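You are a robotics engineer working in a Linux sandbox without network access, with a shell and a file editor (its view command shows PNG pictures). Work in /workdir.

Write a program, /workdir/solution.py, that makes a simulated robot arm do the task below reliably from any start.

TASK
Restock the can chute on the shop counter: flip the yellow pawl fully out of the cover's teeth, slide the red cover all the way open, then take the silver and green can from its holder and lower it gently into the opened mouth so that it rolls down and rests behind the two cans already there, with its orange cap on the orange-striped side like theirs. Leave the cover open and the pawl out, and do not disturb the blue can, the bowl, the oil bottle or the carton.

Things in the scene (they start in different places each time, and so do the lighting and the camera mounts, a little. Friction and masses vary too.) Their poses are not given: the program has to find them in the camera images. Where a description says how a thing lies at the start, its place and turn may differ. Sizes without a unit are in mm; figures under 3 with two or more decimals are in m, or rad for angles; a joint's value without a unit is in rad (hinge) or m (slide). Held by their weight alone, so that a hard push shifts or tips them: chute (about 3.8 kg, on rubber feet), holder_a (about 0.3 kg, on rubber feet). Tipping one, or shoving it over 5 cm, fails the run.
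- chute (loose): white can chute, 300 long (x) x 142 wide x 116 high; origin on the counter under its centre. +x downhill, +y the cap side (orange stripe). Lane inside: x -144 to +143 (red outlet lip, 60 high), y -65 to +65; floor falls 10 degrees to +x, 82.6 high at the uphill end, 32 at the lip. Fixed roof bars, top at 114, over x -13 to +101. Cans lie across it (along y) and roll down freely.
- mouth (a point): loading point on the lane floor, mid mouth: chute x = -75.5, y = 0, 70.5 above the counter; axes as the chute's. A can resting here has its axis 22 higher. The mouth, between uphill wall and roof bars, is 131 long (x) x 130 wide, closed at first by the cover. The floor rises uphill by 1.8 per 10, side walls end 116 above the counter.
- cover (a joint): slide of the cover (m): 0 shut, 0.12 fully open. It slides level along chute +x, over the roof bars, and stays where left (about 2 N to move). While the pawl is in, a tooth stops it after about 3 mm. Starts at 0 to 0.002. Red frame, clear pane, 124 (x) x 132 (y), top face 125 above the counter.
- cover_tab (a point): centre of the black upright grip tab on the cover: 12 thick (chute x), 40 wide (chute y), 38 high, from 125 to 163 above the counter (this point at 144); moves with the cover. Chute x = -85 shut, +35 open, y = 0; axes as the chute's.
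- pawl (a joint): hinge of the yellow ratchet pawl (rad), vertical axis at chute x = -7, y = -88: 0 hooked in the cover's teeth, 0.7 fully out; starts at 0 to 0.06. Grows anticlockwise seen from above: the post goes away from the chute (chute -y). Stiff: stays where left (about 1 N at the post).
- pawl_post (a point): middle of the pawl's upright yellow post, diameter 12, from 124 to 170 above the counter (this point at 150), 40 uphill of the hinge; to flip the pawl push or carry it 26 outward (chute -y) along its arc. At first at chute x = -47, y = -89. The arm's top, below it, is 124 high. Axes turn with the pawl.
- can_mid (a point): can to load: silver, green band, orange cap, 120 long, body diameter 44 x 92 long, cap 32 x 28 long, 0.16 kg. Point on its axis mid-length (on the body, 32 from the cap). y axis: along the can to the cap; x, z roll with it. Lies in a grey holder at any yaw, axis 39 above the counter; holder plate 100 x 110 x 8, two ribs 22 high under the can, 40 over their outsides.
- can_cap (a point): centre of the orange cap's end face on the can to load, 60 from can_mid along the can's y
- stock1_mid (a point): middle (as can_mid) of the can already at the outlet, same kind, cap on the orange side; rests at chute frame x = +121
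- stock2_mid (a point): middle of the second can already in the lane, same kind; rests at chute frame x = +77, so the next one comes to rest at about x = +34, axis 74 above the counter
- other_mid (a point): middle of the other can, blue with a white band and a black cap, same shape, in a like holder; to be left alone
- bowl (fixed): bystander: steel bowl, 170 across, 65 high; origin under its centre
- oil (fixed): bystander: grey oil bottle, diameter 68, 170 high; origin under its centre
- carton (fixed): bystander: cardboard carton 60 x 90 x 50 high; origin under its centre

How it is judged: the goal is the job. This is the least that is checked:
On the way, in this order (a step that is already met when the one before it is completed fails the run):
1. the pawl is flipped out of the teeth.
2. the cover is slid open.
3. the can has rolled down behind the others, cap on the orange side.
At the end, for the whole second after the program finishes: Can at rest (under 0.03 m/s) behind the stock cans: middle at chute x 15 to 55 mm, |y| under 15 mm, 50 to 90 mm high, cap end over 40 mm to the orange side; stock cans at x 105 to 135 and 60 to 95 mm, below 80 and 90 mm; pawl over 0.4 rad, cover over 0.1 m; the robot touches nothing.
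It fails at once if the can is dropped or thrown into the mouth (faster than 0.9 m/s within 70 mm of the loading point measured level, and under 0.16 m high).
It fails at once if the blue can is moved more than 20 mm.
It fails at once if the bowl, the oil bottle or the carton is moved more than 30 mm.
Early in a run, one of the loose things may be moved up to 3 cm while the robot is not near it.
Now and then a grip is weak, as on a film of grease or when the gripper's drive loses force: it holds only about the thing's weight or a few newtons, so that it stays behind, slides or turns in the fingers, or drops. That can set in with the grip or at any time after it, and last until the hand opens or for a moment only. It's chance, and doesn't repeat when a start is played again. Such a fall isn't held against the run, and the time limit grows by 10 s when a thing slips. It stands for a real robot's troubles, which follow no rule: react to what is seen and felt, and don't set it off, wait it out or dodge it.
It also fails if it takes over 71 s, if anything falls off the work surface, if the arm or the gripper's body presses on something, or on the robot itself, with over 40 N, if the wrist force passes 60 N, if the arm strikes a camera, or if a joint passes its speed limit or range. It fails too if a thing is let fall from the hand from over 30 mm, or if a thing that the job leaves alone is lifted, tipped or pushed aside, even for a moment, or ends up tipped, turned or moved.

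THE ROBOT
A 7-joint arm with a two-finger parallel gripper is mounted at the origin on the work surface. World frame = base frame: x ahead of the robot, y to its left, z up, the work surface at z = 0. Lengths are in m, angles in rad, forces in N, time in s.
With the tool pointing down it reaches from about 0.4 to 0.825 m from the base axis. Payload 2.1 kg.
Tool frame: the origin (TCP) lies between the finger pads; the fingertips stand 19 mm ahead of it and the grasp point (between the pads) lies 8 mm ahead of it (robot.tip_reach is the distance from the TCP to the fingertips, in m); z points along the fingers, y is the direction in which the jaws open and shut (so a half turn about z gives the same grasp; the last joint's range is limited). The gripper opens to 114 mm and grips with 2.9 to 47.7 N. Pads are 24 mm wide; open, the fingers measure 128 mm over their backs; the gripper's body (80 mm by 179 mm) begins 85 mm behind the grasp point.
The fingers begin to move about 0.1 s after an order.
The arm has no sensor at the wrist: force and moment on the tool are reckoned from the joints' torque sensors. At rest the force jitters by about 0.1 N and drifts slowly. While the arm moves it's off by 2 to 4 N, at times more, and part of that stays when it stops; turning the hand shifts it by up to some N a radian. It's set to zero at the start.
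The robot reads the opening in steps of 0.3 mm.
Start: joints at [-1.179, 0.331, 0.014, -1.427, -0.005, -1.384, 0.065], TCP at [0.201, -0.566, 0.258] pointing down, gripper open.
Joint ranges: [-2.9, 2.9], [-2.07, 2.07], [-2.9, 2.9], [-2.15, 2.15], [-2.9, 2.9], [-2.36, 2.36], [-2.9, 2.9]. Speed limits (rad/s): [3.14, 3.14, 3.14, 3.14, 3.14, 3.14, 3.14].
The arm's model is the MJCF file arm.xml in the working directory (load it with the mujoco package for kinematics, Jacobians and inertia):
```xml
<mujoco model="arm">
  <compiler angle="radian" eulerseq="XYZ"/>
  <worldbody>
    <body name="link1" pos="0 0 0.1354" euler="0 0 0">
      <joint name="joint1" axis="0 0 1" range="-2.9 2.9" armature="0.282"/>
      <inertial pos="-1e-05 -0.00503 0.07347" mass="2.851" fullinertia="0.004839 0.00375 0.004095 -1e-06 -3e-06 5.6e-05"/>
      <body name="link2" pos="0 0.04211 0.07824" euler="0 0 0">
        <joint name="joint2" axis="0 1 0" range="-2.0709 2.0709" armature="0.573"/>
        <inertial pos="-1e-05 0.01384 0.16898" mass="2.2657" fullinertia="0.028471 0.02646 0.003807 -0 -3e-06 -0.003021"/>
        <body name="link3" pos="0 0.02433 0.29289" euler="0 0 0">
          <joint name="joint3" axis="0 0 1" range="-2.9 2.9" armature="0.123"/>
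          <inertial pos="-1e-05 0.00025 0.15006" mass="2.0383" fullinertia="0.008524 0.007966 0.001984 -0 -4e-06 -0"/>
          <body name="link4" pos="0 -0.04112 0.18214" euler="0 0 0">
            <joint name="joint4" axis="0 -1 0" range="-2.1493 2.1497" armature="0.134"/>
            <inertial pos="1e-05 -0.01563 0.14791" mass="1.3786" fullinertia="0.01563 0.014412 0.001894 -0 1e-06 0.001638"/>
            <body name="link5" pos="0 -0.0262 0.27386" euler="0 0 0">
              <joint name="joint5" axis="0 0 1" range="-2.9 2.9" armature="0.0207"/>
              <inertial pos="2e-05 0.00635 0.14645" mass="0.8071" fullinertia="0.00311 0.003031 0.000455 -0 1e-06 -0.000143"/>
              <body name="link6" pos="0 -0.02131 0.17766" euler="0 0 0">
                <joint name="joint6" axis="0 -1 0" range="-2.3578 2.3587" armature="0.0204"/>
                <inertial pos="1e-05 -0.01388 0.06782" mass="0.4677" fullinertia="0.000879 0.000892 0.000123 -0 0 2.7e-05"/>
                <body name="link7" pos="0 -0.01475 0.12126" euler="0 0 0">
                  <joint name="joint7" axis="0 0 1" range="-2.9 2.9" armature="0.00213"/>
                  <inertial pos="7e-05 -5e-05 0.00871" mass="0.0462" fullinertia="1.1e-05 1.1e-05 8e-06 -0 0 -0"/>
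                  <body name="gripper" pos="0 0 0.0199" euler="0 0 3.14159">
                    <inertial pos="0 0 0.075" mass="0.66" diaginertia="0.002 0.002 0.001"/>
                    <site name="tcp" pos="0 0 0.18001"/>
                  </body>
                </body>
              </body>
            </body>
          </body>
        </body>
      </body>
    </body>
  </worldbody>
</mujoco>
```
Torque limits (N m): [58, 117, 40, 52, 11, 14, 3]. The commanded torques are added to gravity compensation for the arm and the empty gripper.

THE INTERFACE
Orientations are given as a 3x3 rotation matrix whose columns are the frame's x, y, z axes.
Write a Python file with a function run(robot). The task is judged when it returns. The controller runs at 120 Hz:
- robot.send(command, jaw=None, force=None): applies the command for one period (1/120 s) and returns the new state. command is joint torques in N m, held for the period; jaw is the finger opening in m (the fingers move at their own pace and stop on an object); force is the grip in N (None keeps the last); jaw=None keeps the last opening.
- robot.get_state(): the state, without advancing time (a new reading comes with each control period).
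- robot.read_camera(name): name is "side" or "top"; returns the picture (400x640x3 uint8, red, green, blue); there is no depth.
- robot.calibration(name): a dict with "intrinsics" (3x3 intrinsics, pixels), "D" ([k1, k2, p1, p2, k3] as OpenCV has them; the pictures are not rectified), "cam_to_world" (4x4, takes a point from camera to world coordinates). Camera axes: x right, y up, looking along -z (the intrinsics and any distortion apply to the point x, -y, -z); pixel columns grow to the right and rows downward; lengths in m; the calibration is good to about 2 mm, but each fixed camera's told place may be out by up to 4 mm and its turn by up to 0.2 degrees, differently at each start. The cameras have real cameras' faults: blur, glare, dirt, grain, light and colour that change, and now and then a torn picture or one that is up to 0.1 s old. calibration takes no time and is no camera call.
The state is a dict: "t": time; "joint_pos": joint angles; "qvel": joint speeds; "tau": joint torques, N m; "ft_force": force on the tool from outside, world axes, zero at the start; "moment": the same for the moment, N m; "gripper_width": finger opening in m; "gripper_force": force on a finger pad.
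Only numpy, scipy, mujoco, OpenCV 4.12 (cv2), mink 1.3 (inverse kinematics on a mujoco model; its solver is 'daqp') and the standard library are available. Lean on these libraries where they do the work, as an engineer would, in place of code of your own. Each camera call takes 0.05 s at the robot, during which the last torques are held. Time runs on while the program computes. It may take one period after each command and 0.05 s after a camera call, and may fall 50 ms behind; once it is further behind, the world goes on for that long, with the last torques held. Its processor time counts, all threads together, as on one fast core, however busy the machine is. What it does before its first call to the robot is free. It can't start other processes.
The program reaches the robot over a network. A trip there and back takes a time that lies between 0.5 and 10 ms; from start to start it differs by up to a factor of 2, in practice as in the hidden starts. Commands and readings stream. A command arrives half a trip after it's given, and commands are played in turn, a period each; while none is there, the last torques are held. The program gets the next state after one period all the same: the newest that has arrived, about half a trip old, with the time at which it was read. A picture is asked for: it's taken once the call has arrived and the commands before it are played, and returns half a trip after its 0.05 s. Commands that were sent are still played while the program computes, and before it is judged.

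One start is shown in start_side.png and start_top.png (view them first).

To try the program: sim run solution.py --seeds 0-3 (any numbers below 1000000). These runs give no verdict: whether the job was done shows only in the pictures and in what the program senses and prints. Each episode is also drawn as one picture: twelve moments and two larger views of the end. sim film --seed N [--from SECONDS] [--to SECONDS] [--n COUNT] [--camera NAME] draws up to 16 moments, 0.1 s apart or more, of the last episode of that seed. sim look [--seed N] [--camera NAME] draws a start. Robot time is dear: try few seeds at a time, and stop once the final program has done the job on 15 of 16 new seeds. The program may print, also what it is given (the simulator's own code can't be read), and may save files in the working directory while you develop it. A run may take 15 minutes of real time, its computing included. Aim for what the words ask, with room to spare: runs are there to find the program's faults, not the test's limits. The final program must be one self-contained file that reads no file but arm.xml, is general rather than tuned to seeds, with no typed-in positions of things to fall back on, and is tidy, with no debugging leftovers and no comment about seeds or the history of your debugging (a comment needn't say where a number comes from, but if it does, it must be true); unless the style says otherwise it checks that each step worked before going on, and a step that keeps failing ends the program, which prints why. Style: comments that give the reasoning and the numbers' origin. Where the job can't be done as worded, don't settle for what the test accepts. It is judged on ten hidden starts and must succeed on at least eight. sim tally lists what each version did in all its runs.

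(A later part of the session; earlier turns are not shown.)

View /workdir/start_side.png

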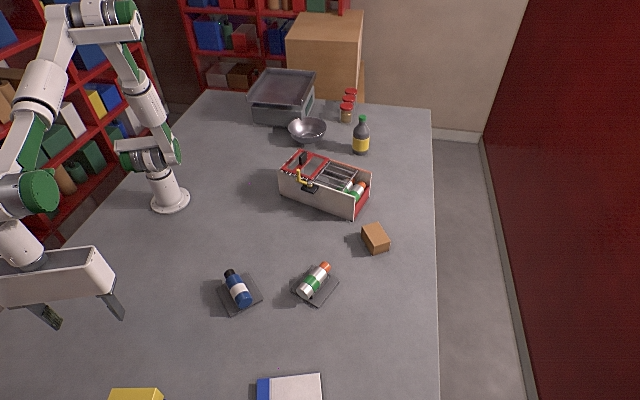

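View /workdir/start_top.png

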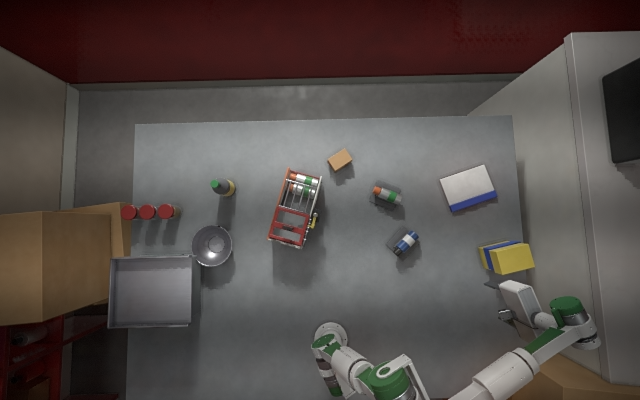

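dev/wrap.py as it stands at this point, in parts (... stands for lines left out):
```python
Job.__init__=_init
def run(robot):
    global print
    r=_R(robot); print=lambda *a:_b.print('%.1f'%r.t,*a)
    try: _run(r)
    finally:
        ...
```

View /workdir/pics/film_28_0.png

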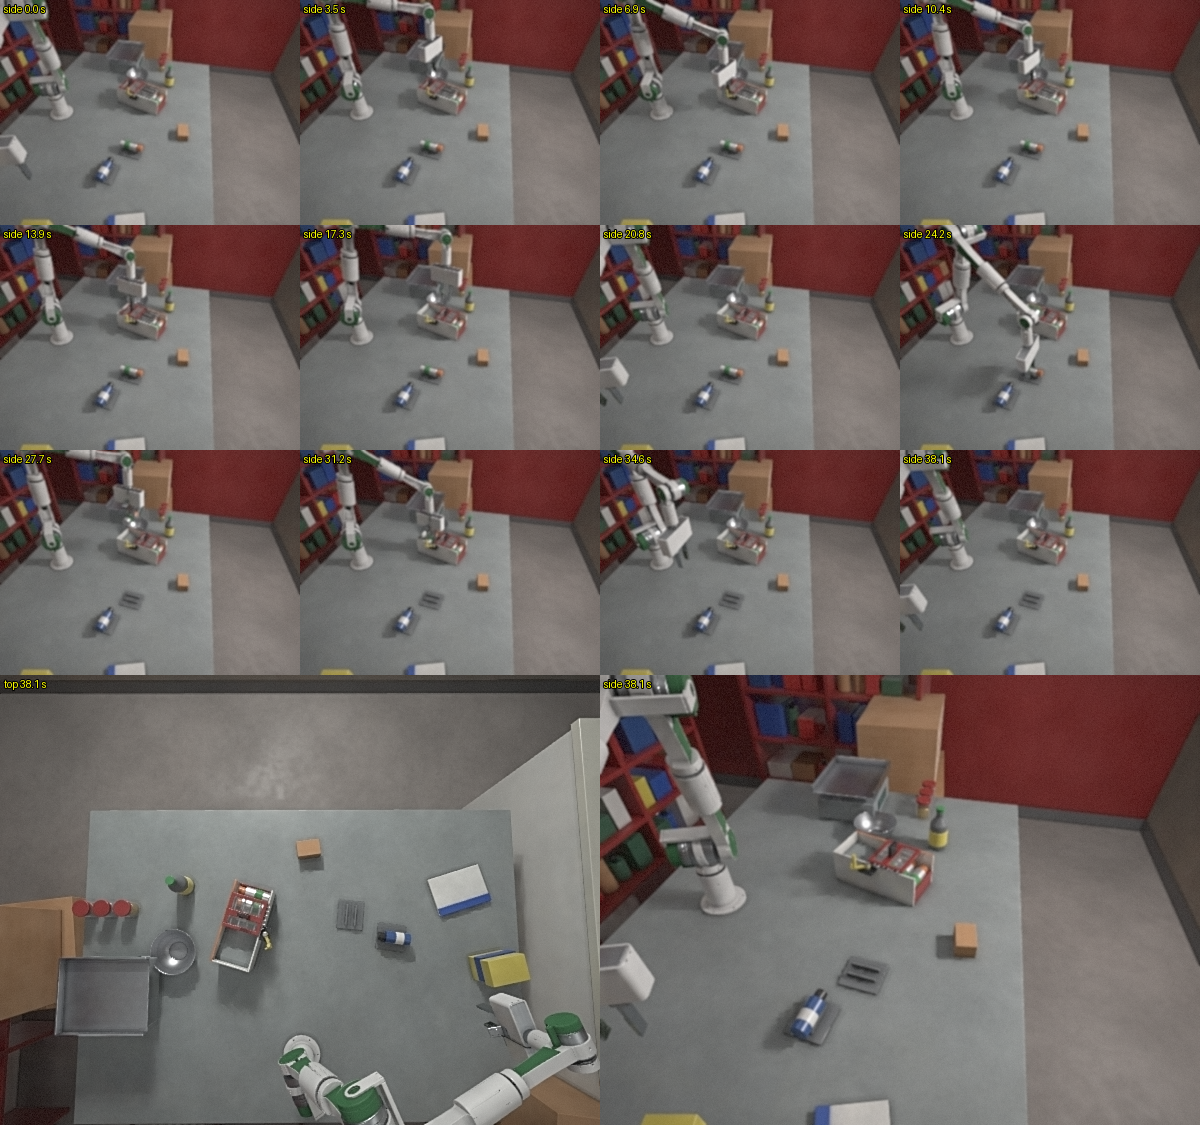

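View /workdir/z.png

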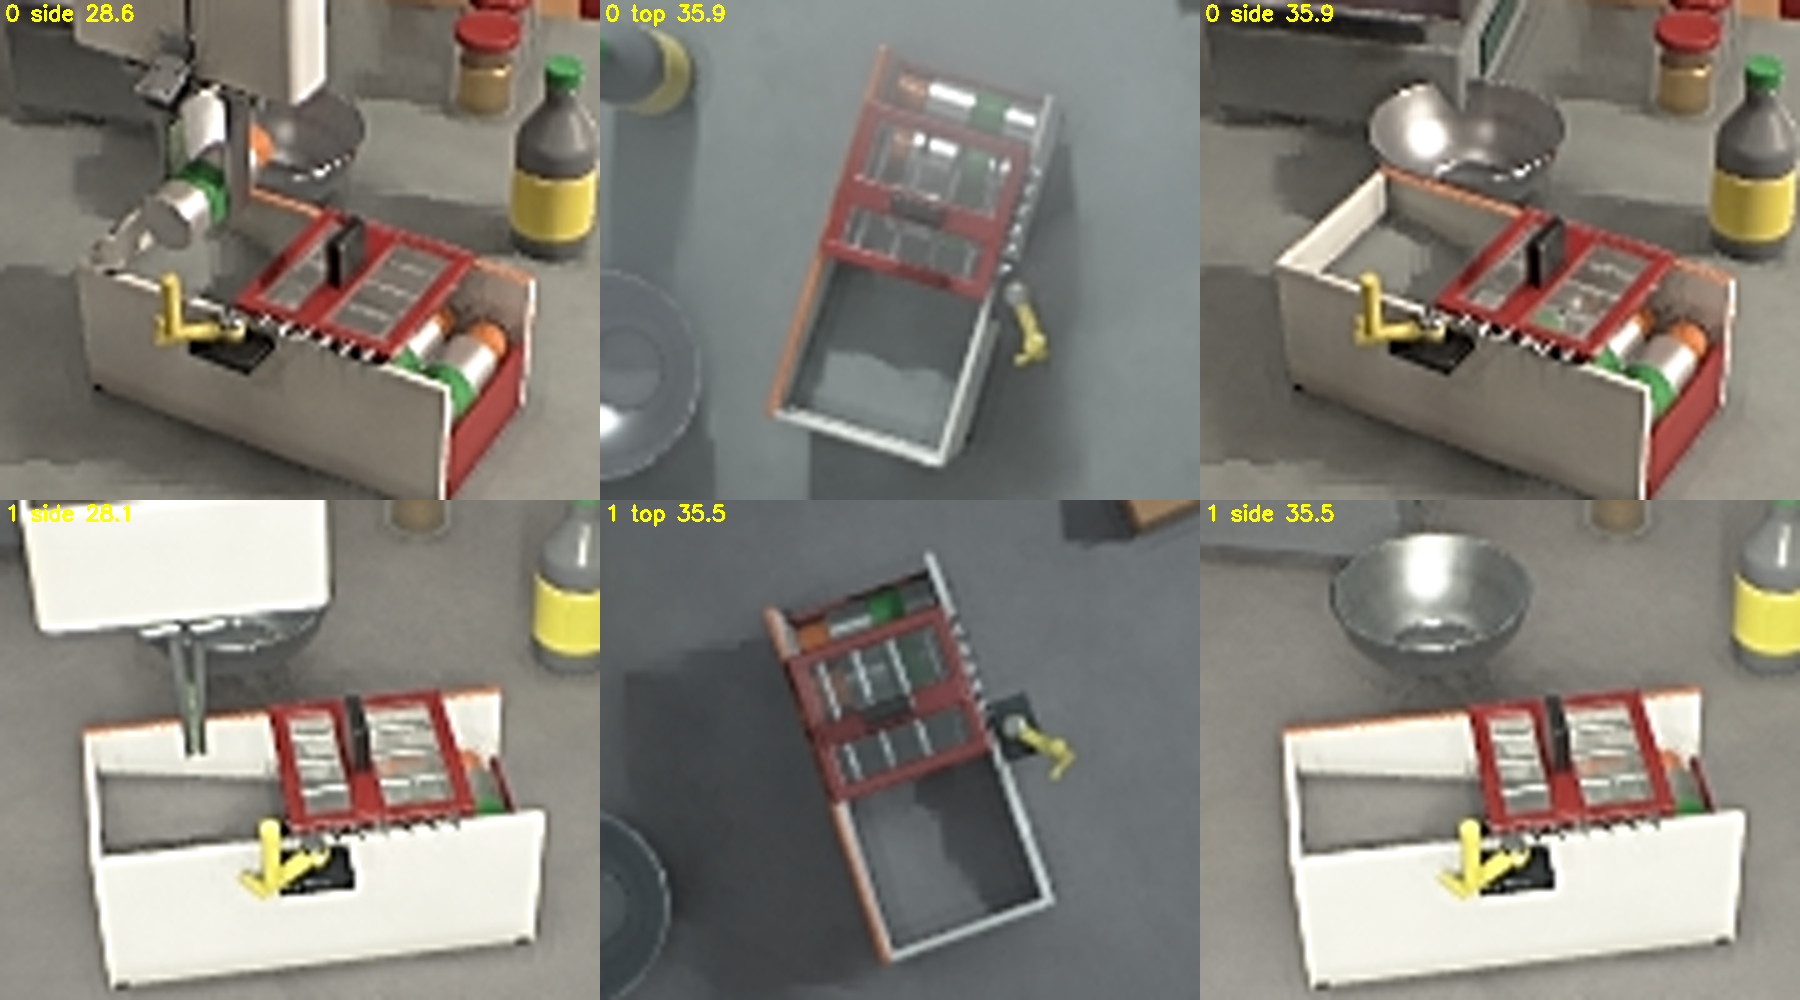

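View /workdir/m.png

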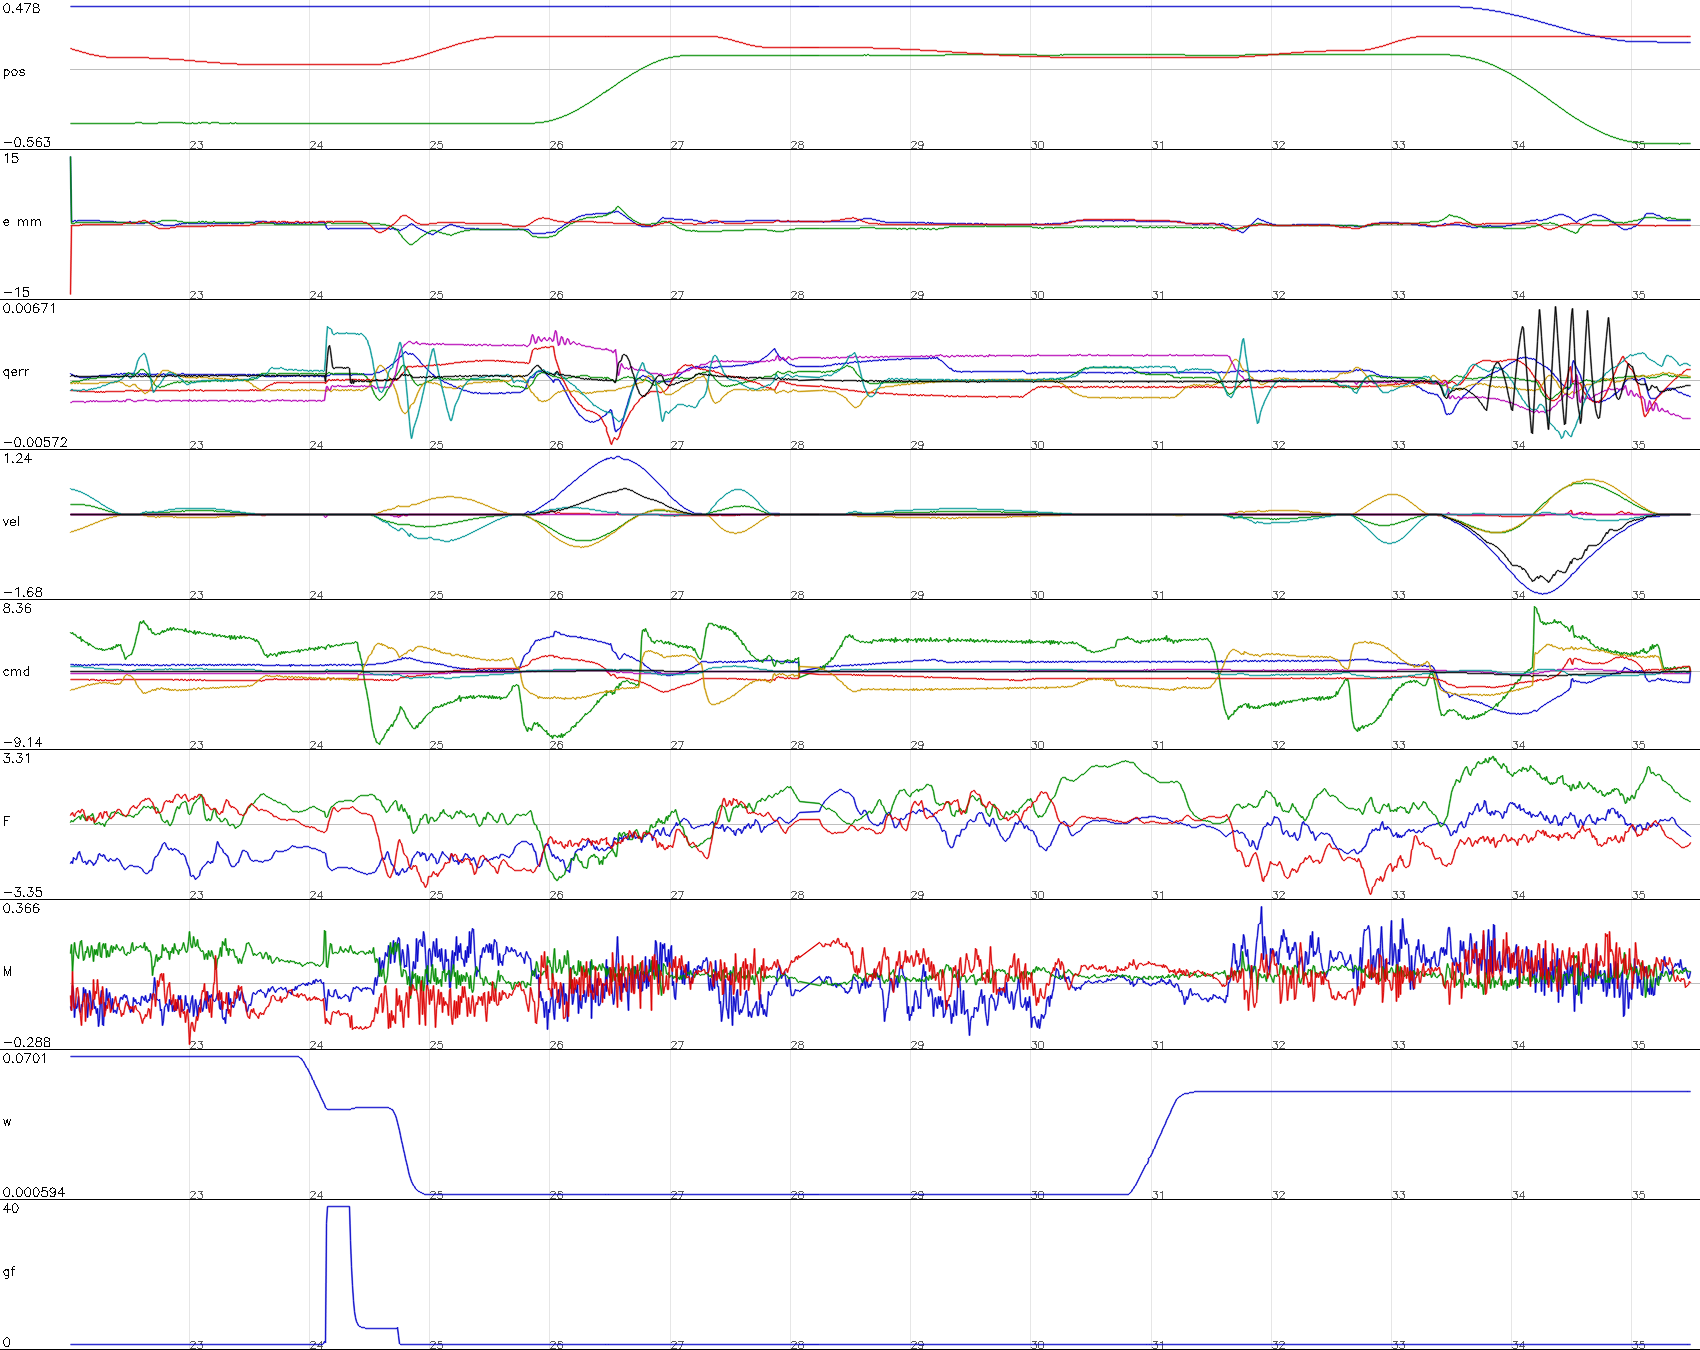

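```bash
cd /workdir; python - <<'E'
s=open('solution.py').read()
def rep(a,b):
    global s
    assert s.count(a)==1,a
    s=s.replace(a,b)
def between(a,b,new):
    global s
    i=s.index(a); j=s.index(b,i) if b else len(s); s=s[:i]+new+s[j:]
between('# The tallest things','def rot_z','''# The tallest things (pawl post, oil bottle) end at 0.17: a carried can clears them by 20 mm.
TRAVEL_HEIGHT = 0.21


class Failure(Exception):
    """A step did not work; the message says why."""


''')
rep('''0, 0]

    @property''','''0, 0]
        for _ in range(10):  # the hand starts a little off plumb
            self.plan_step()

    @property''')
between('    def follow(self','        # What the integral','''    def plan_step(self):
        """Advance the planned joint angles towards self.pose; returns their speeds."""
        rotation = axes(self.pose) @ rot_z(self.pose[5]) @ self.TOOL_AXES
        self.reach.set_target(mink.SE3.from_rotation_and_translation(
            mink.SO3.from_matrix(rotation), self.pose[:3] - self.GRASP_AHEAD * rotation[:, 2]))
        speed = mink.solve_ik(self.plan, [self.reach, self.elbow], DT, "daqp", damping=1e-4)
        speed = speed.clip(-2.3, 2.3)  # the joints' limit is 3.14
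        self.plan.integrate_inplace(speed, DT)
        return speed

    def follow(self, pose):
        """One control period towards a pose close to the last one."""
        self.pose = pose
        error = self.plan.q - self.state["joint_pos"]
        speed = self.plan_step()
        acceleration = ((speed - self.speed) / DT).clip(-8, 8)  # no kick from a sudden stop
        self.speed = speed

''')
between('    def move(self','    def set_jaws','''    def relax(self):
        """Stop pressing on whatever has held the hand back."""
        self.integral[:] = 0
        self.move(self.position())
        self.integral[:] = 0

    def move(self, position, turn=None, speed=0.35, touch=None, arc=False):
        """Go to a position, at a peak of `speed`; `turn` is (yaw, tilt, spin).

        The path is straight, or with `arc` swings about the base. With `touch`,
        stop and return True once that force (N) opposes the move.
        """
        start = self.pose
        change = np.r_[position, start[3:] if turn is None else turn] - start
        distance = np.linalg.norm(change[:3])
        first, last = complex(*start[:2]), complex(*position[:2])
        swing = np.angle(last / first)
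        angle = max(abs(change[3] + change[5] - swing), abs(swing), 3 * abs(change[4]))
        # A minimum-jerk move peaks at 1.875 d/T and 5.8 d/T^2.
        # Allow 2 rad/s, 1.3 m/s^2 and 6 rad/s^2.
        duration = max(1.875 * max(distance / speed, angle / 2),
                       np.sqrt(5.8 * max(distance / 1.3, angle / 6)), 0.25)
        heading = change[:3] / max(distance, 1e-9)
        bias = self.force.copy()
        for u in np.linspace(0, 1, round(duration / DT) + 1)[1:]:
            progress = u ** 3 * (10 - 15 * u + 6 * u * u)
            pose = start + change * progress
            if arc:
                point = first * (last / first) ** progress
                pose[:2] = point.real, point.imag
            self.follow(pose)
            if touch and (bias - self.force) @ heading > touch:
                return True
            if -self.force @ heading > self.COLLISION:
                self.integral[:] = 0
                self.pose[:3] = self.position()
                self.hold(0.3)
                raise Failure("the hand ran into something")
        return False

    def descend(self, position, careful=0.045):
        """Go down, the last stretch slowly; returns True if something is in the way."""
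        # The force reading is off by up to 4 N in motion, so both thresholds lie above that.
        return (self.move(position + careful * UP, speed=0.25, touch=10)
                or self.move(position, speed=0.08, touch=7))

    def rise(self):
        if self.pose[2] < TRAVEL_HEIGHT - 0.005:
            self.move([*self.pose[:2], TRAVEL_HEIGHT])

    def travel(self, position, turn):
        """Go over the top of everything to above a position."""
        self.rise()
        self.move([*position[:2], max(position[2], TRAVEL_HEIGHT)], turn, speed=0.75, arc=True)

''')
between('class Job:',None,'''class Job:
    # The grasp point in the can's frame. Along the can it lies between the middle
    # (0) and the body's centre (-14 mm), where the centre of mass should be. 2 mm
    # below the axis leaves the uphill fingertip about 3 mm above the sloping floor.
    GRASP = np.array([0, -0.007, -0.002])
    GRIP = 45        # N: nearly all the gripper has
    MAX_TILT = 0.35  # tilted this far in the mouth, the gripper's body still clears the walls
    LOAD_X = -75.5   # mm: the middle of the mouth
    REST_X = 34      # mm: where the loaded can comes to rest
    ATTEMPTS = 4
    CHUTE_STEPS = [0.0015, 0.0015, 0.015, 0, 0]

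    def __init__(self, robot):
        self.arm = Arm(robot)
        self.top, self.side = self.cameras = [Camera(robot, "top"), Camera(robot, "side")]
        # Where the arm starts it hides nothing from either camera.
        self.lookout = self.arm.pose.copy()
        self.chute = None

    # ---- looking ---------------------------------------------------------

    def look(self, cameras):
        self.arm.rest()
        for camera in cameras:
            camera.look()

    def survey(self):
        """Stand back and see the chute, its cover and its pawl with both cameras."""
        if np.linalg.norm(self.arm.pose[:2] - self.lookout[:2]) > 0.01:
            self.arm.travel(self.lookout, self.lookout[3:])
        self.look(self.cameras)
        known = self.chute
        if known is None:
            # The frame's middle is at chute x = -77 mm. It looks much the same from
            # either end, so the fit has to tell which way the chute runs.
            _, x, y, yaw = search(self.cameras, placed(COVER, np.eye(3), [0.077, 0, 0]), 0.123)
            guesses = [[x + 0.077 * np.cos(a), y + 0.077 * np.sin(a), a, 0.001, 0.03]
                       for a in (yaw, wrap(yaw + np.pi))]
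        else:
            guesses = [known]
        views, matches = zip(*[best_fit([camera], chute_shape, guesses, self.CHUTE_STEPS)
                               for camera in self.cameras])
        print('survey', *views, matches)  #DBG
        if min(matches) < 0.3 or np.linalg.norm(views[0][:2] - views[1][:2]) > 0.025:
            raise Failure("the chute is not seen clearly")
        self.chute = np.mean(views, axis=0)
        if known is not None:
            # A place known by touch beats the cameras', unless the chute has moved since.
            if np.linalg.norm(self.chute[:2] - known[:2]) < 0.004:
                self.chute = known
            self.read_cover(self.cameras)
            self.read_pawl(self.cameras)
            print('state', self.chute)  #DBG
        for camera, view in zip(self.cameras, views):
            camera.correct(on_chute(view, 0, 0, 120), on_chute(self.chute, 0, 0, 120))

    def track_chute(self):
        """Follow the chute if it was moved while the hand came; only the side camera sees it now."""
        self.look([self.side])
        shifts = itertools.product((-0.02, 0, 0.02), repeat=2)
        guesses = [self.chute + [dx, dy, 0, 0, 0] for dx, dy in shifts]
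        seen, match = best_fit([self.side], chute_shape, guesses, self.CHUTE_STEPS)
        print('track', seen - self.chute, match)  #DBG
        if match > 0.3 and np.linalg.norm((seen - self.chute)[:3] * [1, 1, 0.1]) > 0.003:
            self.chute = seen

    def read_cover(self, cameras):
        guesses = [[*self.chute[:3], slide, self.chute[4]] for slide in np.linspace(0, COVER_OPEN, 7)]
        self.chute, _ = best_fit(cameras, chute_shape, guesses, [0, 0, 0, 0.0015, 0])

    def read_pawl(self, cameras):
        guesses = [[*self.chute[:4], angle] for angle in (0.1, 0.4, PAWL_OUT)]
        self.chute, _ = best_fit(cameras, chute_shape, guesses, [0, 0, 0, 0, 0.05])

    def pawl_is_out(self):
        return self.chute[4] > PAWL_OUT - 0.12  # about a pixel at the post

    def cover_is_open(self):
        return self.chute[3] > COVER_OPEN - 0.004  # about a pixel

    def find_can(self):
        """The can's state in the last survey, wherever it lies in the open, or None."""
        # The stock cans look the same: blank what the chute accounts for.
        for camera in self.cameras:
            camera.blank(chute_shape(self.chute, camera.eye))
        # In the holder, on the counter, in the mouth, on top of the chute.
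        for height in (HOLDER_AXIS, CAN_RADIUS, 0.095, 0.118, 0.142):
            # The colours are seen on the can's upper side, a little above its axis.
            score, x, y, yaw = search(self.cameras, CAN, height + 0.006)
            print('search', height, score)  #DBG
            if score < 0.55:
                continue
            can, match = fit(self.cameras, can_shape, [x, y, height, yaw, 0],
                             [0.0015, 0.0015, 0.0015, 0.03, 0.03])
            print('can', can, match)  #DBG
            if match < 0.55:
                continue
            # A known height is better than a triangulated one.
            for level in (HOLDER_AXIS, CAN_RADIUS):
                if abs(can[2] - level) < 0.004 and abs(can[4]) < 0.1:
                    can, _ = fit(self.cameras, can_shape, [*can[:2], level, can[3], 0],
                                 [0.0015, 0.0015, 0, 0.03, 0])
            return can
        return None

    def track_can(self, can):
        """With the hand above the can, follow it until it lies still."""
        for _ in range(6):
            self.look([self.side])
            self.side.blank(chute_shape(self.chute, self.side.eye))
            shifts = itertools.product((-0.025, 0, 0.025), repeat=2)
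            seen, match = best_fit([self.side], can_shape, [can + [dx, dy, 0, 0, 0] for dx, dy in shifts],
                                   [0.0015, 0.0015, 0, 0.03, 0])
            print('trackcan', seen - can, match)  #DBG
            if match < 0.4:
                break
            if np.linalg.norm(seen[:2] - can[:2]) < 0.005:
                return can
            can = seen
        raise Failure("the can does not lie still where it was seen")

    def see_in_hand(self, held, steps):
        """Fit the can's state in the hand's frame to the side picture: (state, match)."""
        self.look([self.side])
        hand, origin = self.arm.pose, self.arm.position()

        def scene(state, eye):
            can = np.r_[origin + axes(hand) @ state[:3], hand[3:5] + state[3:5]]
            far, near = hindmost_first(placed(FINGERS, axes(hand), origin), eye)
            return [far, *can_shape(can, eye), near, *placed(PALM, axes(hand), origin)]

        guesses = [held + [0, 0, 0, 0, tilt] for tilt in (0, -0.45, 0.45, -0.9, 0.9)]
        return best_fit([self.side], scene, guesses, steps)

    # ---- pawl and cover --------------------------------------------------

    def flip_pawl(self):
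        """Straddle the post and sweep it to its stop with the inside of a finger."""
        arm, gap = self.arm, 40  # mm

        def post(angle, outward=0):
            return on_chute(self.chute, -7 - 40 * np.cos(angle), -88 - 40 * np.sin(angle) - outward, 150)

        arm.jaw = gap / 1000
        # From over the mouth the hand hides little of the chute and none of the pawl.
        arm.travel(on_chute(self.chute, -47, -20, 0), [self.chute[2] + np.pi / 2, 0, 0])
        self.track_chute()
        arm.travel(post(self.chute[4]), [self.chute[2] + np.pi / 2, 0, 0])
        if arm.move(post(self.chute[4]), speed=0.1, touch=7):
            raise Failure("a finger came down on the pawl's post")
        # Aiming 10 mm past the stop covers the cameras' error; the wrist yields that at a few N.
        slack = gap / 2 - 6
        arm.move(post(PAWL_OUT, slack + 10), speed=0.08, touch=8)
        arm.hold(0.15)
        arm.relax()
        arm.move(post(PAWL_OUT))
        arm.travel(on_chute(self.chute, -85, 0, 0), arm.pose[3:])
        self.look([self.side])
        self.read_pawl([self.side])
        print('pawl', self.chute[4])  #DBG
        if not self.pawl_is_out():
            raise Failure(f"the pawl is only at {self.chute[4]:.2f} rad")

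    def open_cover(self):
        """Slide the cover to its stop, measuring the chute's place on the way."""
        arm, chute = self.arm, self.chute
        along, across, _ = rot_z(chute[2]).T
        tab = on_chute(chute, -85 + 1000 * chute[3], 0, 150)

        # Pinching the tab's 40 mm width pulls the yielding hand onto the lane's centre line.
        arm.jaw = 0.066
        arm.travel(tab, [chute[2] + np.pi / 2, 0, 0])
        if arm.move(tab, speed=0.1, touch=7):
            raise Failure("a finger came down on the cover's tab")
        arm.set_jaws(0, 20)
        offset = across * ((arm.feel() - tab) @ across)
        width = arm.width
        print('tab', offset @ across, width, arm.state['gripper_force'])  #DBG
        arm.set_jaws(0.066)
        if abs(width - 0.040) > 0.0015:
            raise Failure("the fingers did not close on the tab")

        # With the jaws along the slide a finger pushes the tab face on. The stop
        # shows as the hand staying behind while its target goes 18 mm further.
        arm.move(tab + offset, [chute[2], 0, 0])
        arm.set_jaws(0, 20)
        stop = on_chute(chute, 35, 0, 150) + offset
        if not arm.move(stop - 0.008 * along, speed=0.15, touch=12):
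            arm.move(stop + 0.018 * along, speed=0.06, touch=10)
        beyond = (arm.feel() - stop) @ along - (arm.width - 0.012) / 2
        print('stop', beyond, (arm.pose[:3] - stop) @ along, arm.width, arm.state['gripper_force'])  #DBG
        arm.relax()
        arm.set_jaws(max(0.04, arm.width + 0.01))
        if abs(beyond) > 0.010:  # more than the cameras can be out
            chute[3] = np.clip(COVER_OPEN + beyond, 0, COVER_OPEN)
            raise Failure("the cover did not reach its stop")
        offset += along * beyond
        chute[:2] += offset[:2]
        chute[3] = COVER_OPEN
        for camera in self.cameras:
            camera.correct(tab, tab + offset)

    # ---- the can ---------------------------------------------------------

    def holds_can(self):
        return abs(self.arm.width - 2 * CAN_RADIUS) < 0.003

    def check_hold(self):
        if not self.holds_can():
            self.arm.hold(0.4)  # time for the jaws to shut if it has gone
            if self.arm.width < 0.02:  # narrower than even the cap
                self.arm.carrying = False
                raise Failure("the can slipped out of the fingers")

    def let_go(self):
        """Open by 5 mm a side, which keeps the uphill finger off the floor, and withdraw slowly."""
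        self.arm.carrying = False
        self.arm.set_jaws(2 * CAN_RADIUS + 0.010)
        self.arm.move(self.arm.pose[:3] + 0.045 * UP, speed=0.08)

    def pick(self, can):
        """Grip the can; returns its state in the hand's frame."""
        arm = self.arm
        # Of the two equal grasps take the one with the last joint nearer to zero;
        # over the mouth it is then about a quarter turn either way, well in range.
        bearing = np.arctan2(can[1], can[0])
        can[3] = bearing + wrap(can[3] - bearing)
        spin = 0 if can[3] > bearing else np.pi
        arm.jaw = 0.066
        arm.travel(can[:3] + axes(can) @ self.GRASP, [can[3], 0, spin])
        can = self.track_can(can)
        grasp = can[:3] + axes(can) @ self.GRASP
        arm.travel(grasp, [can[3], np.clip(can[4], -self.MAX_TILT, self.MAX_TILT), spin])
        arm.descend(grasp)
        if np.linalg.norm(arm.position() - grasp) > 0.007:
            raise Failure("the fingers cannot get around the can")
        for _ in range(self.ATTEMPTS):
            arm.set_jaws(0, self.GRIP)
            _, along, above = axes(arm.pose).T @ (can[:3] - arm.feel())
            print('held', _, along, above, arm.width, arm.state['gripper_force'])  #DBG
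            if self.holds_can() and arm.state["gripper_force"] > self.GRIP / 2:
                arm.carrying = True
                return np.array([0, along, above, 0, can[4] - arm.pose[4]])
            arm.set_jaws(0.066)
        raise Failure("no firm grip on the can")

    def measure_in_hand(self, held):
        """Show the can broadside to the side camera, which tells slide, sag and tilt apart."""
        arm = self.arm
        arm.rise()
        x, y, _ = arm.pose[:3] - self.side.eye
        arm.move(arm.pose[:3], [np.arctan2(y, x) - arm.pose[5], 0, arm.pose[5]])
        held, match = self.see_in_hand(held, [0, 0.0015, 0.0015, 0, 0.03])
        print('broadside', held, match)  #DBG
        self.check_hold()
        if match < 0.5 or abs(held[4]) > self.MAX_TILT + 0.15:
            raise Failure("the can has turned too far in the fingers")
        return held

    def insert(self, held):
        """Carry the can to the mouth and set it on the lane's floor."""
        arm = self.arm
        goal = can_in_lane(self.chute, self.LOAD_X)
        across = axes(goal)[:, 1]

        def go_above(held, shift=0):
            hand = np.r_[goal[:4], -np.clip(held[4], -self.MAX_TILT, self.MAX_TILT), arm.pose[5]]
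            target = goal[:3] - axes(hand) @ held[:3] + shift * across
            arm.travel(target, hand[3:])
            return target

        arm.rise()
        self.check_hold()
        target = go_above(held)
        # Seen end on, a shift in the fingers can be noticed but not measured.
        seen, match = self.see_in_hand(held, [0.0015, 0.0015, 0, 0, 0.03])
        print('inhand', seen - held, match, arm.width, arm.state['gripper_force'])  #DBG
        self.check_hold()
        if match < 0.5 or abs(seen[1] - held[1]) > 0.006 or abs(seen[4] - held[4]) > 0.12:
            held = self.measure_in_hand(held)
            target = go_above(held)
        for shift in (0, 0.004, -0.004, None):
            touched = arm.descend(target - 0.001 * UP, careful=0.06)
            print('down', touched, axes(goal).T @ (arm.position() - target), arm.width, arm.state['gripper_force'])  #DBG
            self.check_hold()
            # An end caught on a wall stops the can about 40 mm above the floor.
            if arm.position()[2] < target[2] + 0.015:
                return self.let_go()
            if shift is not None:
                held = self.measure_in_hand(held)
                target = go_above(held, shift)
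        raise Failure("the can does not go into the mouth")

    def load(self, can):
        arm = self.arm
        held = self.pick(can)
        source = arm.pose.copy()
        try:
            self.insert(held)
        except Failure:
            if arm.carrying:  # set it down where it came from, to take it afresh
                arm.travel(source, source[3:])
                arm.descend(source[:3], careful=0.06)
                self.let_go()
            raise

    # ---- the order of things ---------------------------------------------

    def run(self):
        """Do whichever step the cameras show to be missing, until none is."""
        tries = collections.Counter()
        trouble = None

        def attempt(step, *arguments):
            nonlocal trouble
            tries[step] += 1
            if tries[step] > self.ATTEMPTS:
                raise Failure(f"{step.__name__} keeps failing: {trouble}")
            try:
                step(*arguments)
            except Failure as failure:
                trouble = failure
                print(f"{step.__name__}: {failure}")
                return False
            trouble = "it seemed to work, but the cameras show otherwise"
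            return True

        while True:
            if not attempt(self.survey):
                continue
            tries[self.survey] = 0
            if not (self.pawl_is_out() and self.cover_is_open()):
                if (self.pawl_is_out() or attempt(self.flip_pawl)) and not self.cover_is_open():
                    attempt(self.open_cover)
                continue
            can = self.find_can()
            if can is None:
                return
            attempt(self.load, can)


def run(robot):
    try:
        Job(robot).run()
        print("Done: the can is in the lane, the cover open and the pawl out.")
    except Failure as failure:
        print(f"Stopped: {failure}")
''')
rep('import itertools','import collections\nimport itertools')
between('    def window(self','        limit =','''    def window(self, shape, margin=6):
        """Corner, size and content of the part of the picture around a shape's coloured parts."""
        pixels = self.project(np.vstack([corners for corners, paint in shape if paint != PLAIN]))
''')
rep('''    def correct(self''','''    def blank(self, shape):
        """Wipe from the record the colours that a known shape accounts for."""
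        corner, size, seen = self.window(shape)
        seen[draw(shape, self.project, corner, size, blur=1.3) > 0.05] = 0

    def correct(self''')
between('def fit(','# ------','''def best_fit(cameras, shape_of, guesses, steps):
    """Refine the guesses until a drawing matches the pictures; returns the best (state, match).

    `steps` holds, for each entry of the state, a change worth about half a pixel,
    or 0 to keep it. `match` is the share of the colour nearby that is explained.
    """
    guesses = np.array(guesses, float)
    basis = np.diag(steps)[np.array(steps) > 0]
    windows = [camera.window([part for guess in guesses for part in shape_of(guess, camera.eye)])
               for camera in cameras]

    def residual(change, guess):
        errors = []
        for camera, (corner, size, seen) in zip(cameras, windows):
            drawn = draw(shape_of(guess + change @ basis, camera.eye), camera.project, corner, size)
            # Each colour's strength depends on the light, so it is fitted too.
            gain = np.divide(cv2.sumElems(drawn * seen), np.add(cv2.sumElems(drawn * drawn), 1e-6))
            errors.append((drawn * gain[:3] - seen).ravel() / (np.linalg.norm(seen) + 1e-9))
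        return np.concatenate(errors)

    def jacobian(change, guess):
        return np.stack([residual(change + step, guess) - residual(change - step, guess)
                         for step in np.eye(len(basis))], axis=1) / 2

    results = [least_squares(residual, np.zeros(len(basis)), jacobian, args=(guess,),
                             x_scale=4, max_nfev=10, ftol=1e-3) for guess in guesses]
    best = np.argmin([result.cost for result in results])
    return guesses[best] + results[best].x @ basis, 1 - 2 * results[best].cost / len(cameras)


''')
rep('fit(self.cameras, can_shape, [x, y, height, yaw, 0],','fit(self.cameras, can_shape, [[x, y, height, yaw, 0]],')
rep('[*can[:2], level, can[3], 0],','[[*can[:2], level, can[3], 0]],')
s=s.replace('best_fit','fit')
open('solution.py','w').write(s)
w=open('dev/wrap.py').read().replace("_b.print('%.1f'%r.t,*a)","_b.print('%.1f'%r.t,*[round(float(x),4) if isinstance(x,(float,np.floating)) else np.round(x,2) if isinstance(x,tuple) else x for x in a])")
open('dev/wrap.py','w').write(w)
E
bash dev/go.sh 1-4;  python dev/pics.py -3: 1 2 3 4
```

View /workdir/z.png

```text
seed 1: stopped at 71.00 s: out of time (71.0 s, 5.42 s of it while the program computed)
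  peaks (forces smoothed over 0.04 s; joint_speed as a share of its limit): {'wrist_N': 10.43, 'joint_speed': 0.64}
  printed:
    0.2 survey [0.5398 0.1446 0.3182 0.001  0.03  ] [0.5455 0.1374 0.3096 0.001  0.03  ] [0.86 0.7 ]
    2.9 track [ 0.     -0.0004 -0.0048  0.      0.    ] 0.7509
    8.5 pawl 0.6994
    10.6 tab -0.0022 0.0398 19.9894
    15.6 stop 0.0006 0.018 0.0125 20.7544
    19.2 survey [0.5433 0.1389 0.3172 0.12   0.6994] [0.5434 0.1393 0.3122 0.12   0.6994] [0.84 0.89]
    19.2 state [0.5439 0.1391 0.3139 0.1191 0.6898]
    19.2 search 0.039 0.9215
    19.2 can [ 0.4771 -0.3985  0.0381 -0.2164 -0.0278] 0.9621
    21.4 trackcan [-0.0006 -0.0004  0.      0.0043  0.    ] 0.9785
    24.6 held 0.0001 0.0063 0.0014 0.0434 45.0001
    27.3 inhand [-0.0003 -0.0025  0.      0.     -0.0099] 0.9074 0.0434 45.0001
    29.4 down False [ 0.0001  0.0004 -0.0001] 0.0434 44.9999
    33.4 survey [0.5447 0.1394 0.3179 0.1191 0.6898] [0.5447 0.1394 0.3097 0.1191 0.6898] [0.85 0.89]
    33.4 state [0.5439 0.1391 0.3139 0.1197 0.7058]
    33.4 search 0.039 0.4189
    33.4 search 0.022 0.4005
    33.4 search 0.095 0.3562
    33.4 search 0.118 0.4267
    33.4 search 0.142 0.7172
    33.4 can [ 0.7252  0.4759  0.1555 -1.4861  0.0395] 0.7229
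    38.0 trackcan [-0.0118  0.0068  0.      0.5759  0.    ] 0.709
    38.5 trackcan [-0.007  -0.0119  0.      0.5351  0.    ] 0.6639
    38.9 trackcan [-0.0001 -0.0002  0.     -0.0031  0.    ] 0.5497
    42.2 held -0.0015 0.0068 0.0014 0.0303 44.9963
    43.5 held -0.0016 0.0072 0.0013 0.0303 44.9965
    44.8 held -0.0016 0.0069 0.0013 0.0303 44.994
    46.0 held -0.0015 0.007 0.0017 0.0303 44.9942
    46.6 load: no firm grip on the can
    50.2 survey [0.5434 0.139  0.3155 0.1197 0.7058] [0.5433 0.1388 0.3116 0.1197 0.7058] [0.84 0.89]
    50.2 state [0.5439 0.1391 0.3139 0.119  0.6876]
    50.2 search 0.039 0.4183
    50.2 search 0.022 0.4036
    50.2 search 0.095 0.3559
    50.2 search 0.118 0.4224
    50.2 search 0.142 0.7153
    50.2 can [0.6825 0.4588 0.1576 2.1022 0.0117] 0.5552
    54.8 trackcan [ 0.0112 -0.0324  0.      0.7231  0.    ] 0.1036
    54.8 load: the can does not lie still where it was seen
    58.0 survey [0.5446 0.1393 0.3162 0.119  0.6876] [0.5446 0.1393 0.3104 0.119  0.6876] [0.84 0.89]
    58.0 state [0.5439 0.1391 0.3139 0.1195 0.6907]
    58.0 search 0.039 0.4117
    58.0 search 0.022 0.4003
    58.0 search 0.095 0.3552
    58.0 search 0.118 0.4238
    58.0 search 0.142 0.7154
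    58.0 can [ 0.7242  0.476   0.159  -1.3879  0.1054] 0.7227
    62.5 trackcan [-0.0162 -0.0073  0.      0.9289  0.    ] 0.7041
    63.0 trackcan [-0.0002  0.      0.      0.0006  0.    ] 0.5474
    66.2 held 0.0009 0.0069 0.0011 0.0306 44.9986
    67.5 held 0.0009 0.0068 0.0022 0.0303 44.9998
    68.7 held 0.0009 0.0067 0.0022 0.0303 44.9999
    70.0 held 0.0009 0.0067 0.0022 0.0303 44.9999
    70.6 load: no firm grip on the can
seed 2: ran (60.43 s, 6.5 s of it while the program computed)
  peaks (forces smoothed over 0.04 s; joint_speed as a share of its limit): {'wrist_N': 12.94, 'joint_speed': 0.72}
  printed:
    0.2 survey [ 0.4933  0.2117 -0.2399  0.001   0.03  ] [ 0.4951  0.2142 -0.242   0.001   0.03  ] [0.9  0.82]
    3.1 track [ 0.0001  0.     -0.0031  0.      0.    ] 0.8111
    8.7 pawl 0.7184
    10.9 tab -0.0028 0.0398 19.9756
    15.9 stop -0.0046 0.018 0.0128 20.8331
    19.5 survey [ 0.4893  0.2113 -0.2456  0.12    0.7184] [ 0.4888  0.2119 -0.2384  0.12    0.7184] [0.9  0.89]
    19.5 state [ 0.489   0.2113 -0.241   0.1198  0.6858]
    19.5 search 0.039 0.8969
    19.5 can [ 0.5333 -0.3744  0.0389  0.5885 -0.0497] 0.9536
    21.8 trackcan [0.0005 0.0002 0.     0.0007 0.    ] 0.9538
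    25.0 held -0.0002 0.0072 0.0014 0.0434 44.9999
    28.0 inhand [ 0.     -0.0026  0.      0.      0.0131] 0.7097 0.0434 44.9998
    30.1 down False [ 0.0004  0.0001 -0.0002] 0.0434 44.9999
    34.5 survey [ 0.4893  0.2112 -0.2426  0.1198  0.6858] [ 0.4891  0.2113 -0.2409  0.1198  0.6858] [0.9  0.89]
    34.5 state [ 0.489   0.2113 -0.241   0.1198  0.7014]
    34.5 search 0.039 0.3879
    34.5 search 0.022 0.3941
    34.5 search 0.095 0.3668
    34.5 search 0.118 0.4136
    34.5 search 0.142 0.6933
    34.5 can [ 0.6505  0.4405  0.1548 -1.0572 -0.1275] 0.6983
    39.0 trackcan [-0.0133 -0.0087  0.      0.7625  0.    ] 0.0591
    39.0 load: the can does not lie still where it was seen
    42.2 survey [ 0.489   0.2113 -0.2416  0.1198  0.7014] [ 0.4891  0.2113 -0.2409  0.1198  0.7014] [0.9  0.88]
    42.2 state [ 0.489   0.2113 -0.241   0.1196  0.6989]
    42.2 search 0.039 0.3947
    42.2 search 0.022 0.3869
    42.2 search 0.095 0.3475
    42.2 search 0.118 0.4105
    42.2 search 0.142 0.6876
    42.2 can [ 0.6539  0.4391  0.1594 -1.1329  0.0263] 0.6899
    46.6 trackcan [-0.0144 -0.0087  0.      0.8271  0.    ] 0.0542
    46.6 load: the can does not lie still where it was seen
    49.8 survey [ 0.489   0.2113 -0.241   0.1196  0.6989] [ 0.489   0.2113 -0.241   0.1196  0.6989] [0.9  0.88]
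    49.8 state [ 0.489   0.2113 -0.241   0.1197  0.6926]
    49.8 search 0.039 0.3986
    49.8 search 0.022 0.3942
    49.8 search 0.095 0.3501
    49.8 search 0.118 0.4073
    49.8 search 0.142 0.6891
    49.8 can [ 0.6594  0.4378  0.15   -1.579  -0.0715] 0.657
    54.2 trackcan [-0.0173  0.0092  0.      0.9651  0.    ] 0.0616
    54.2 load: the can does not lie still where it was seen
    57.4 survey [ 0.489   0.2113 -0.241   0.1197  0.6926] [ 0.489   0.2113 -0.241   0.1197  0.6926] [0.9  0.88]
    57.4 state [ 0.489   0.2113 -0.241   0.1197  0.6902]
    57.4 search 0.039 0.399
    57.4 search 0.022 0.3923
    57.4 search 0.095 0.3602
    57.4 search 0.118 0.4095
    57.4 search 0.142 0.6929
    57.4 can [ 0.6601  0.4389  0.1512 -1.5232 -0.0086] 0.6703
    57.4 Stopped: load keeps failing: it seemed to work, but the cameras show otherwise
    57.4 KEY 476974
seed 3: stopped at 41.77 s: joint 4 passed its speed limit (41.77 s, 2.83 s of it while the program computed)
  peaks (forces smoothed over 0.04 s; joint_speed as a share of its limit): {'wrist_N': 18.17, 'joint_speed': 1.46}
  printed:
    0.2 survey [0.481  0.1877 0.0766 0.001  0.03  ] [0.4827 0.1862 0.0761 0.001  0.03  ] [0.91 0.92]
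    3.0 track [ 0.0001 -0.      0.0002  0.      0.    ] 0.8638
    8.6 pawl 0.7325
    10.7 tab 0.0029 0.0398 19.9718
    15.7 stop -0.0022 0.018 0.0125 20.8996
    19.3 survey [0.4794 0.1902 0.0756 0.12   0.7325] [0.4789 0.1897 0.0798 0.12   0.7325] [0.9  0.93]
    19.3 state [0.4794 0.1896 0.0763 0.1196 0.7056]
    19.3 search 0.039 0.9366
    19.3 can [ 0.418  -0.4102  0.043   2.4876 -0.0212] 0.9785
    21.7 trackcan [-0.0005  0.0015  0.     -0.0138  0.    ] 0.9814
    24.9 held -0.0004 0.0071 0.0015 0.0434 44.9891
    28.6 inhand [ 0.002  -0.0049  0.      0.     -0.0141] 0.7704 0.0434 44.9907
    30.6 down False [ 0.0006 -0.0006 -0.0001] 0.0434 45.0
    34.9 survey [0.4799 0.1895 0.0765 0.1196 0.7056] [0.4799 0.1899 0.0797 0.1196 0.7056] [0.9  0.93]
    34.9 state [0.4794 0.1896 0.0763 0.12   0.7294]
    34.9 search 0.039 0.4033
    34.9 search 0.022 0.384
    34.9 search 0.095 0.3435
    34.9 search 0.118 0.4027
    34.9 search 0.142 0.7238
    34.9 can [0.6343 0.3965 0.1624 2.002  0.2295] 0.7042
    39.2 trackcan [-0.009   0.0715  0.     -0.5921  0.    ] 0.5936
    39.7 trackcan [-0.0251  0.0564  0.      1.0547  0.    ] 0.4366
    40.1 trackcan [-0.0001 -0.0001  0.      0.0002  0.    ] 0.4118
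    41.3 load: the fingers cannot get around the can
seed 4: stopped at 71.00 s: out of time (71.0 s, 3.27 s of it while the program computed)
  peaks (forces smoothed over 0.04 s; joint_speed as a share of its limit): {'wrist_N': 10.76, 'joint_speed': 0.68}
  printed:
    0.2 survey [ 0.5725  0.0987 -0.2517  0.001   0.03  ] [ 0.5694  0.0953 -0.2515  0.001   0.03  ] [0.9  0.84]
    2.9 track [ 0.0001  0.0003 -0.0006  0.      0.    ] 0.8438
    8.5 pawl 0.6977
    10.7 tab -0.0001 0.0398 19.9999
    15.7 stop 0.001 0.018 0.0125 20.6587
    19.1 survey [ 0.5715  0.0971 -0.2486  0.12    0.6977] [ 0.5717  0.0971 -0.2476  0.12    0.6977] [0.88 0.91]
    19.1 state [ 0.5719  0.0967 -0.2516  0.1194  0.668 ]
    19.1 search 0.039 0.896
    19.1 can [ 0.5322 -0.2213  0.0371 -0.511  -0.0231] 0.9291
    21.6 trackcan [ 0.0002 -0.0012  0.      0.0061  0.    ] 0.886
    24.7 held 0.0003 0.0066 0.0014 0.0434 44.9995
    27.1 inhand [ 0.0006 -0.001   0.      0.      0.0613] 0.4337 0.0434 44.9991
    28.5 broadside [ 0.      0.0067  0.0053  0.     -0.0668] 0.4435
    33.6 load: the can has turned too far in the fingers
    36.1 survey [ 0.5723  0.0964 -0.2474  0.1194  0.668 ] [ 0.5722  0.0965 -0.2466  0.1194  0.668 ] [0.89 0.9 ]
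    36.1 state [ 0.5719  0.0967 -0.2516  0.1198  0.6886]
    36.1 search 0.039 0.8967
    36.1 can [ 0.5322 -0.2205  0.0364 -0.5118 -0.0227] 0.9251
    38.5 trackcan [ 0.0003 -0.0013  0.      0.0053  0.    ] 0.882
    41.6 held 0.0001 0.0066 0.0014 0.0434 44.9978
    44.0 inhand [-0.0002 -0.0014  0.      0.      0.0291] 0.4285 0.0434 44.9978
    45.4 broadside [ 0.      0.0069  0.0044  0.     -0.0454] 0.435
    50.6 load: the can has turned too far in the fingers
    53.0 survey [ 0.5714  0.0967 -0.2468  0.1198  0.6886] [ 0.5717  0.0967 -0.2467  0.1198  0.6886] [0.88 0.9 ]
    53.0 state [ 0.5719  0.0967 -0.2516  0.1195  0.679 ]
    53.0 search 0.039 0.902
    53.0 can [ 0.5328 -0.2199  0.0367 -0.5176 -0.0244] 0.9239
    55.5 trackcan [ 0.0001 -0.0013  0.      0.0041  0.    ] 0.8842
    58.6 held 0.0001 0.0064 0.0014 0.0434 44.9901
    61.0 inhand [-0.0004 -0.0011  0.      0.      0.0406] 0.4477 0.0434 44.99
    62.4 broadside [ 0.      0.0063  0.0041  0.     -0.0407] 0.4578
    67.6 load: the can has turned too far in the fingers
    70.0 survey [ 0.5723  0.0966 -0.2472  0.1195  0.679 ] [ 0.572   0.0967 -0.2473  0.1195  0.679 ] [0.88 0.9 ]
    70.0 state [ 0.5719  0.0967 -0.2516  0.1197  0.6908]
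    70.0 search 0.039 0.9
    70.0 can [ 0.5326 -0.2196  0.0363 -0.5133 -0.0298] 0.9303
seed 1 drawn, picture: /workdir/pics/film_32_1.png
seed 2 drawn, picture: /workdir/pics/film_32_2.png
seed 3 drawn, picture: /workdir/pics/film_32_3.png
seed 4 drawn, picture: /workdir/pics/film_32_4.png
4 run
Traceback (most recent call last):
  File "/workdir/dev/pics.py", line 4, in <module>
    cal,pics,log=pickle.load(open(f'data/r{s}.pkl','rb')); T=[]
                             ~~~~^^^^^^^^^^^^^^^^^^^^^^^
FileNotFoundError: [Errno 2] No such file or directory: 'data/r3.pkl'
```

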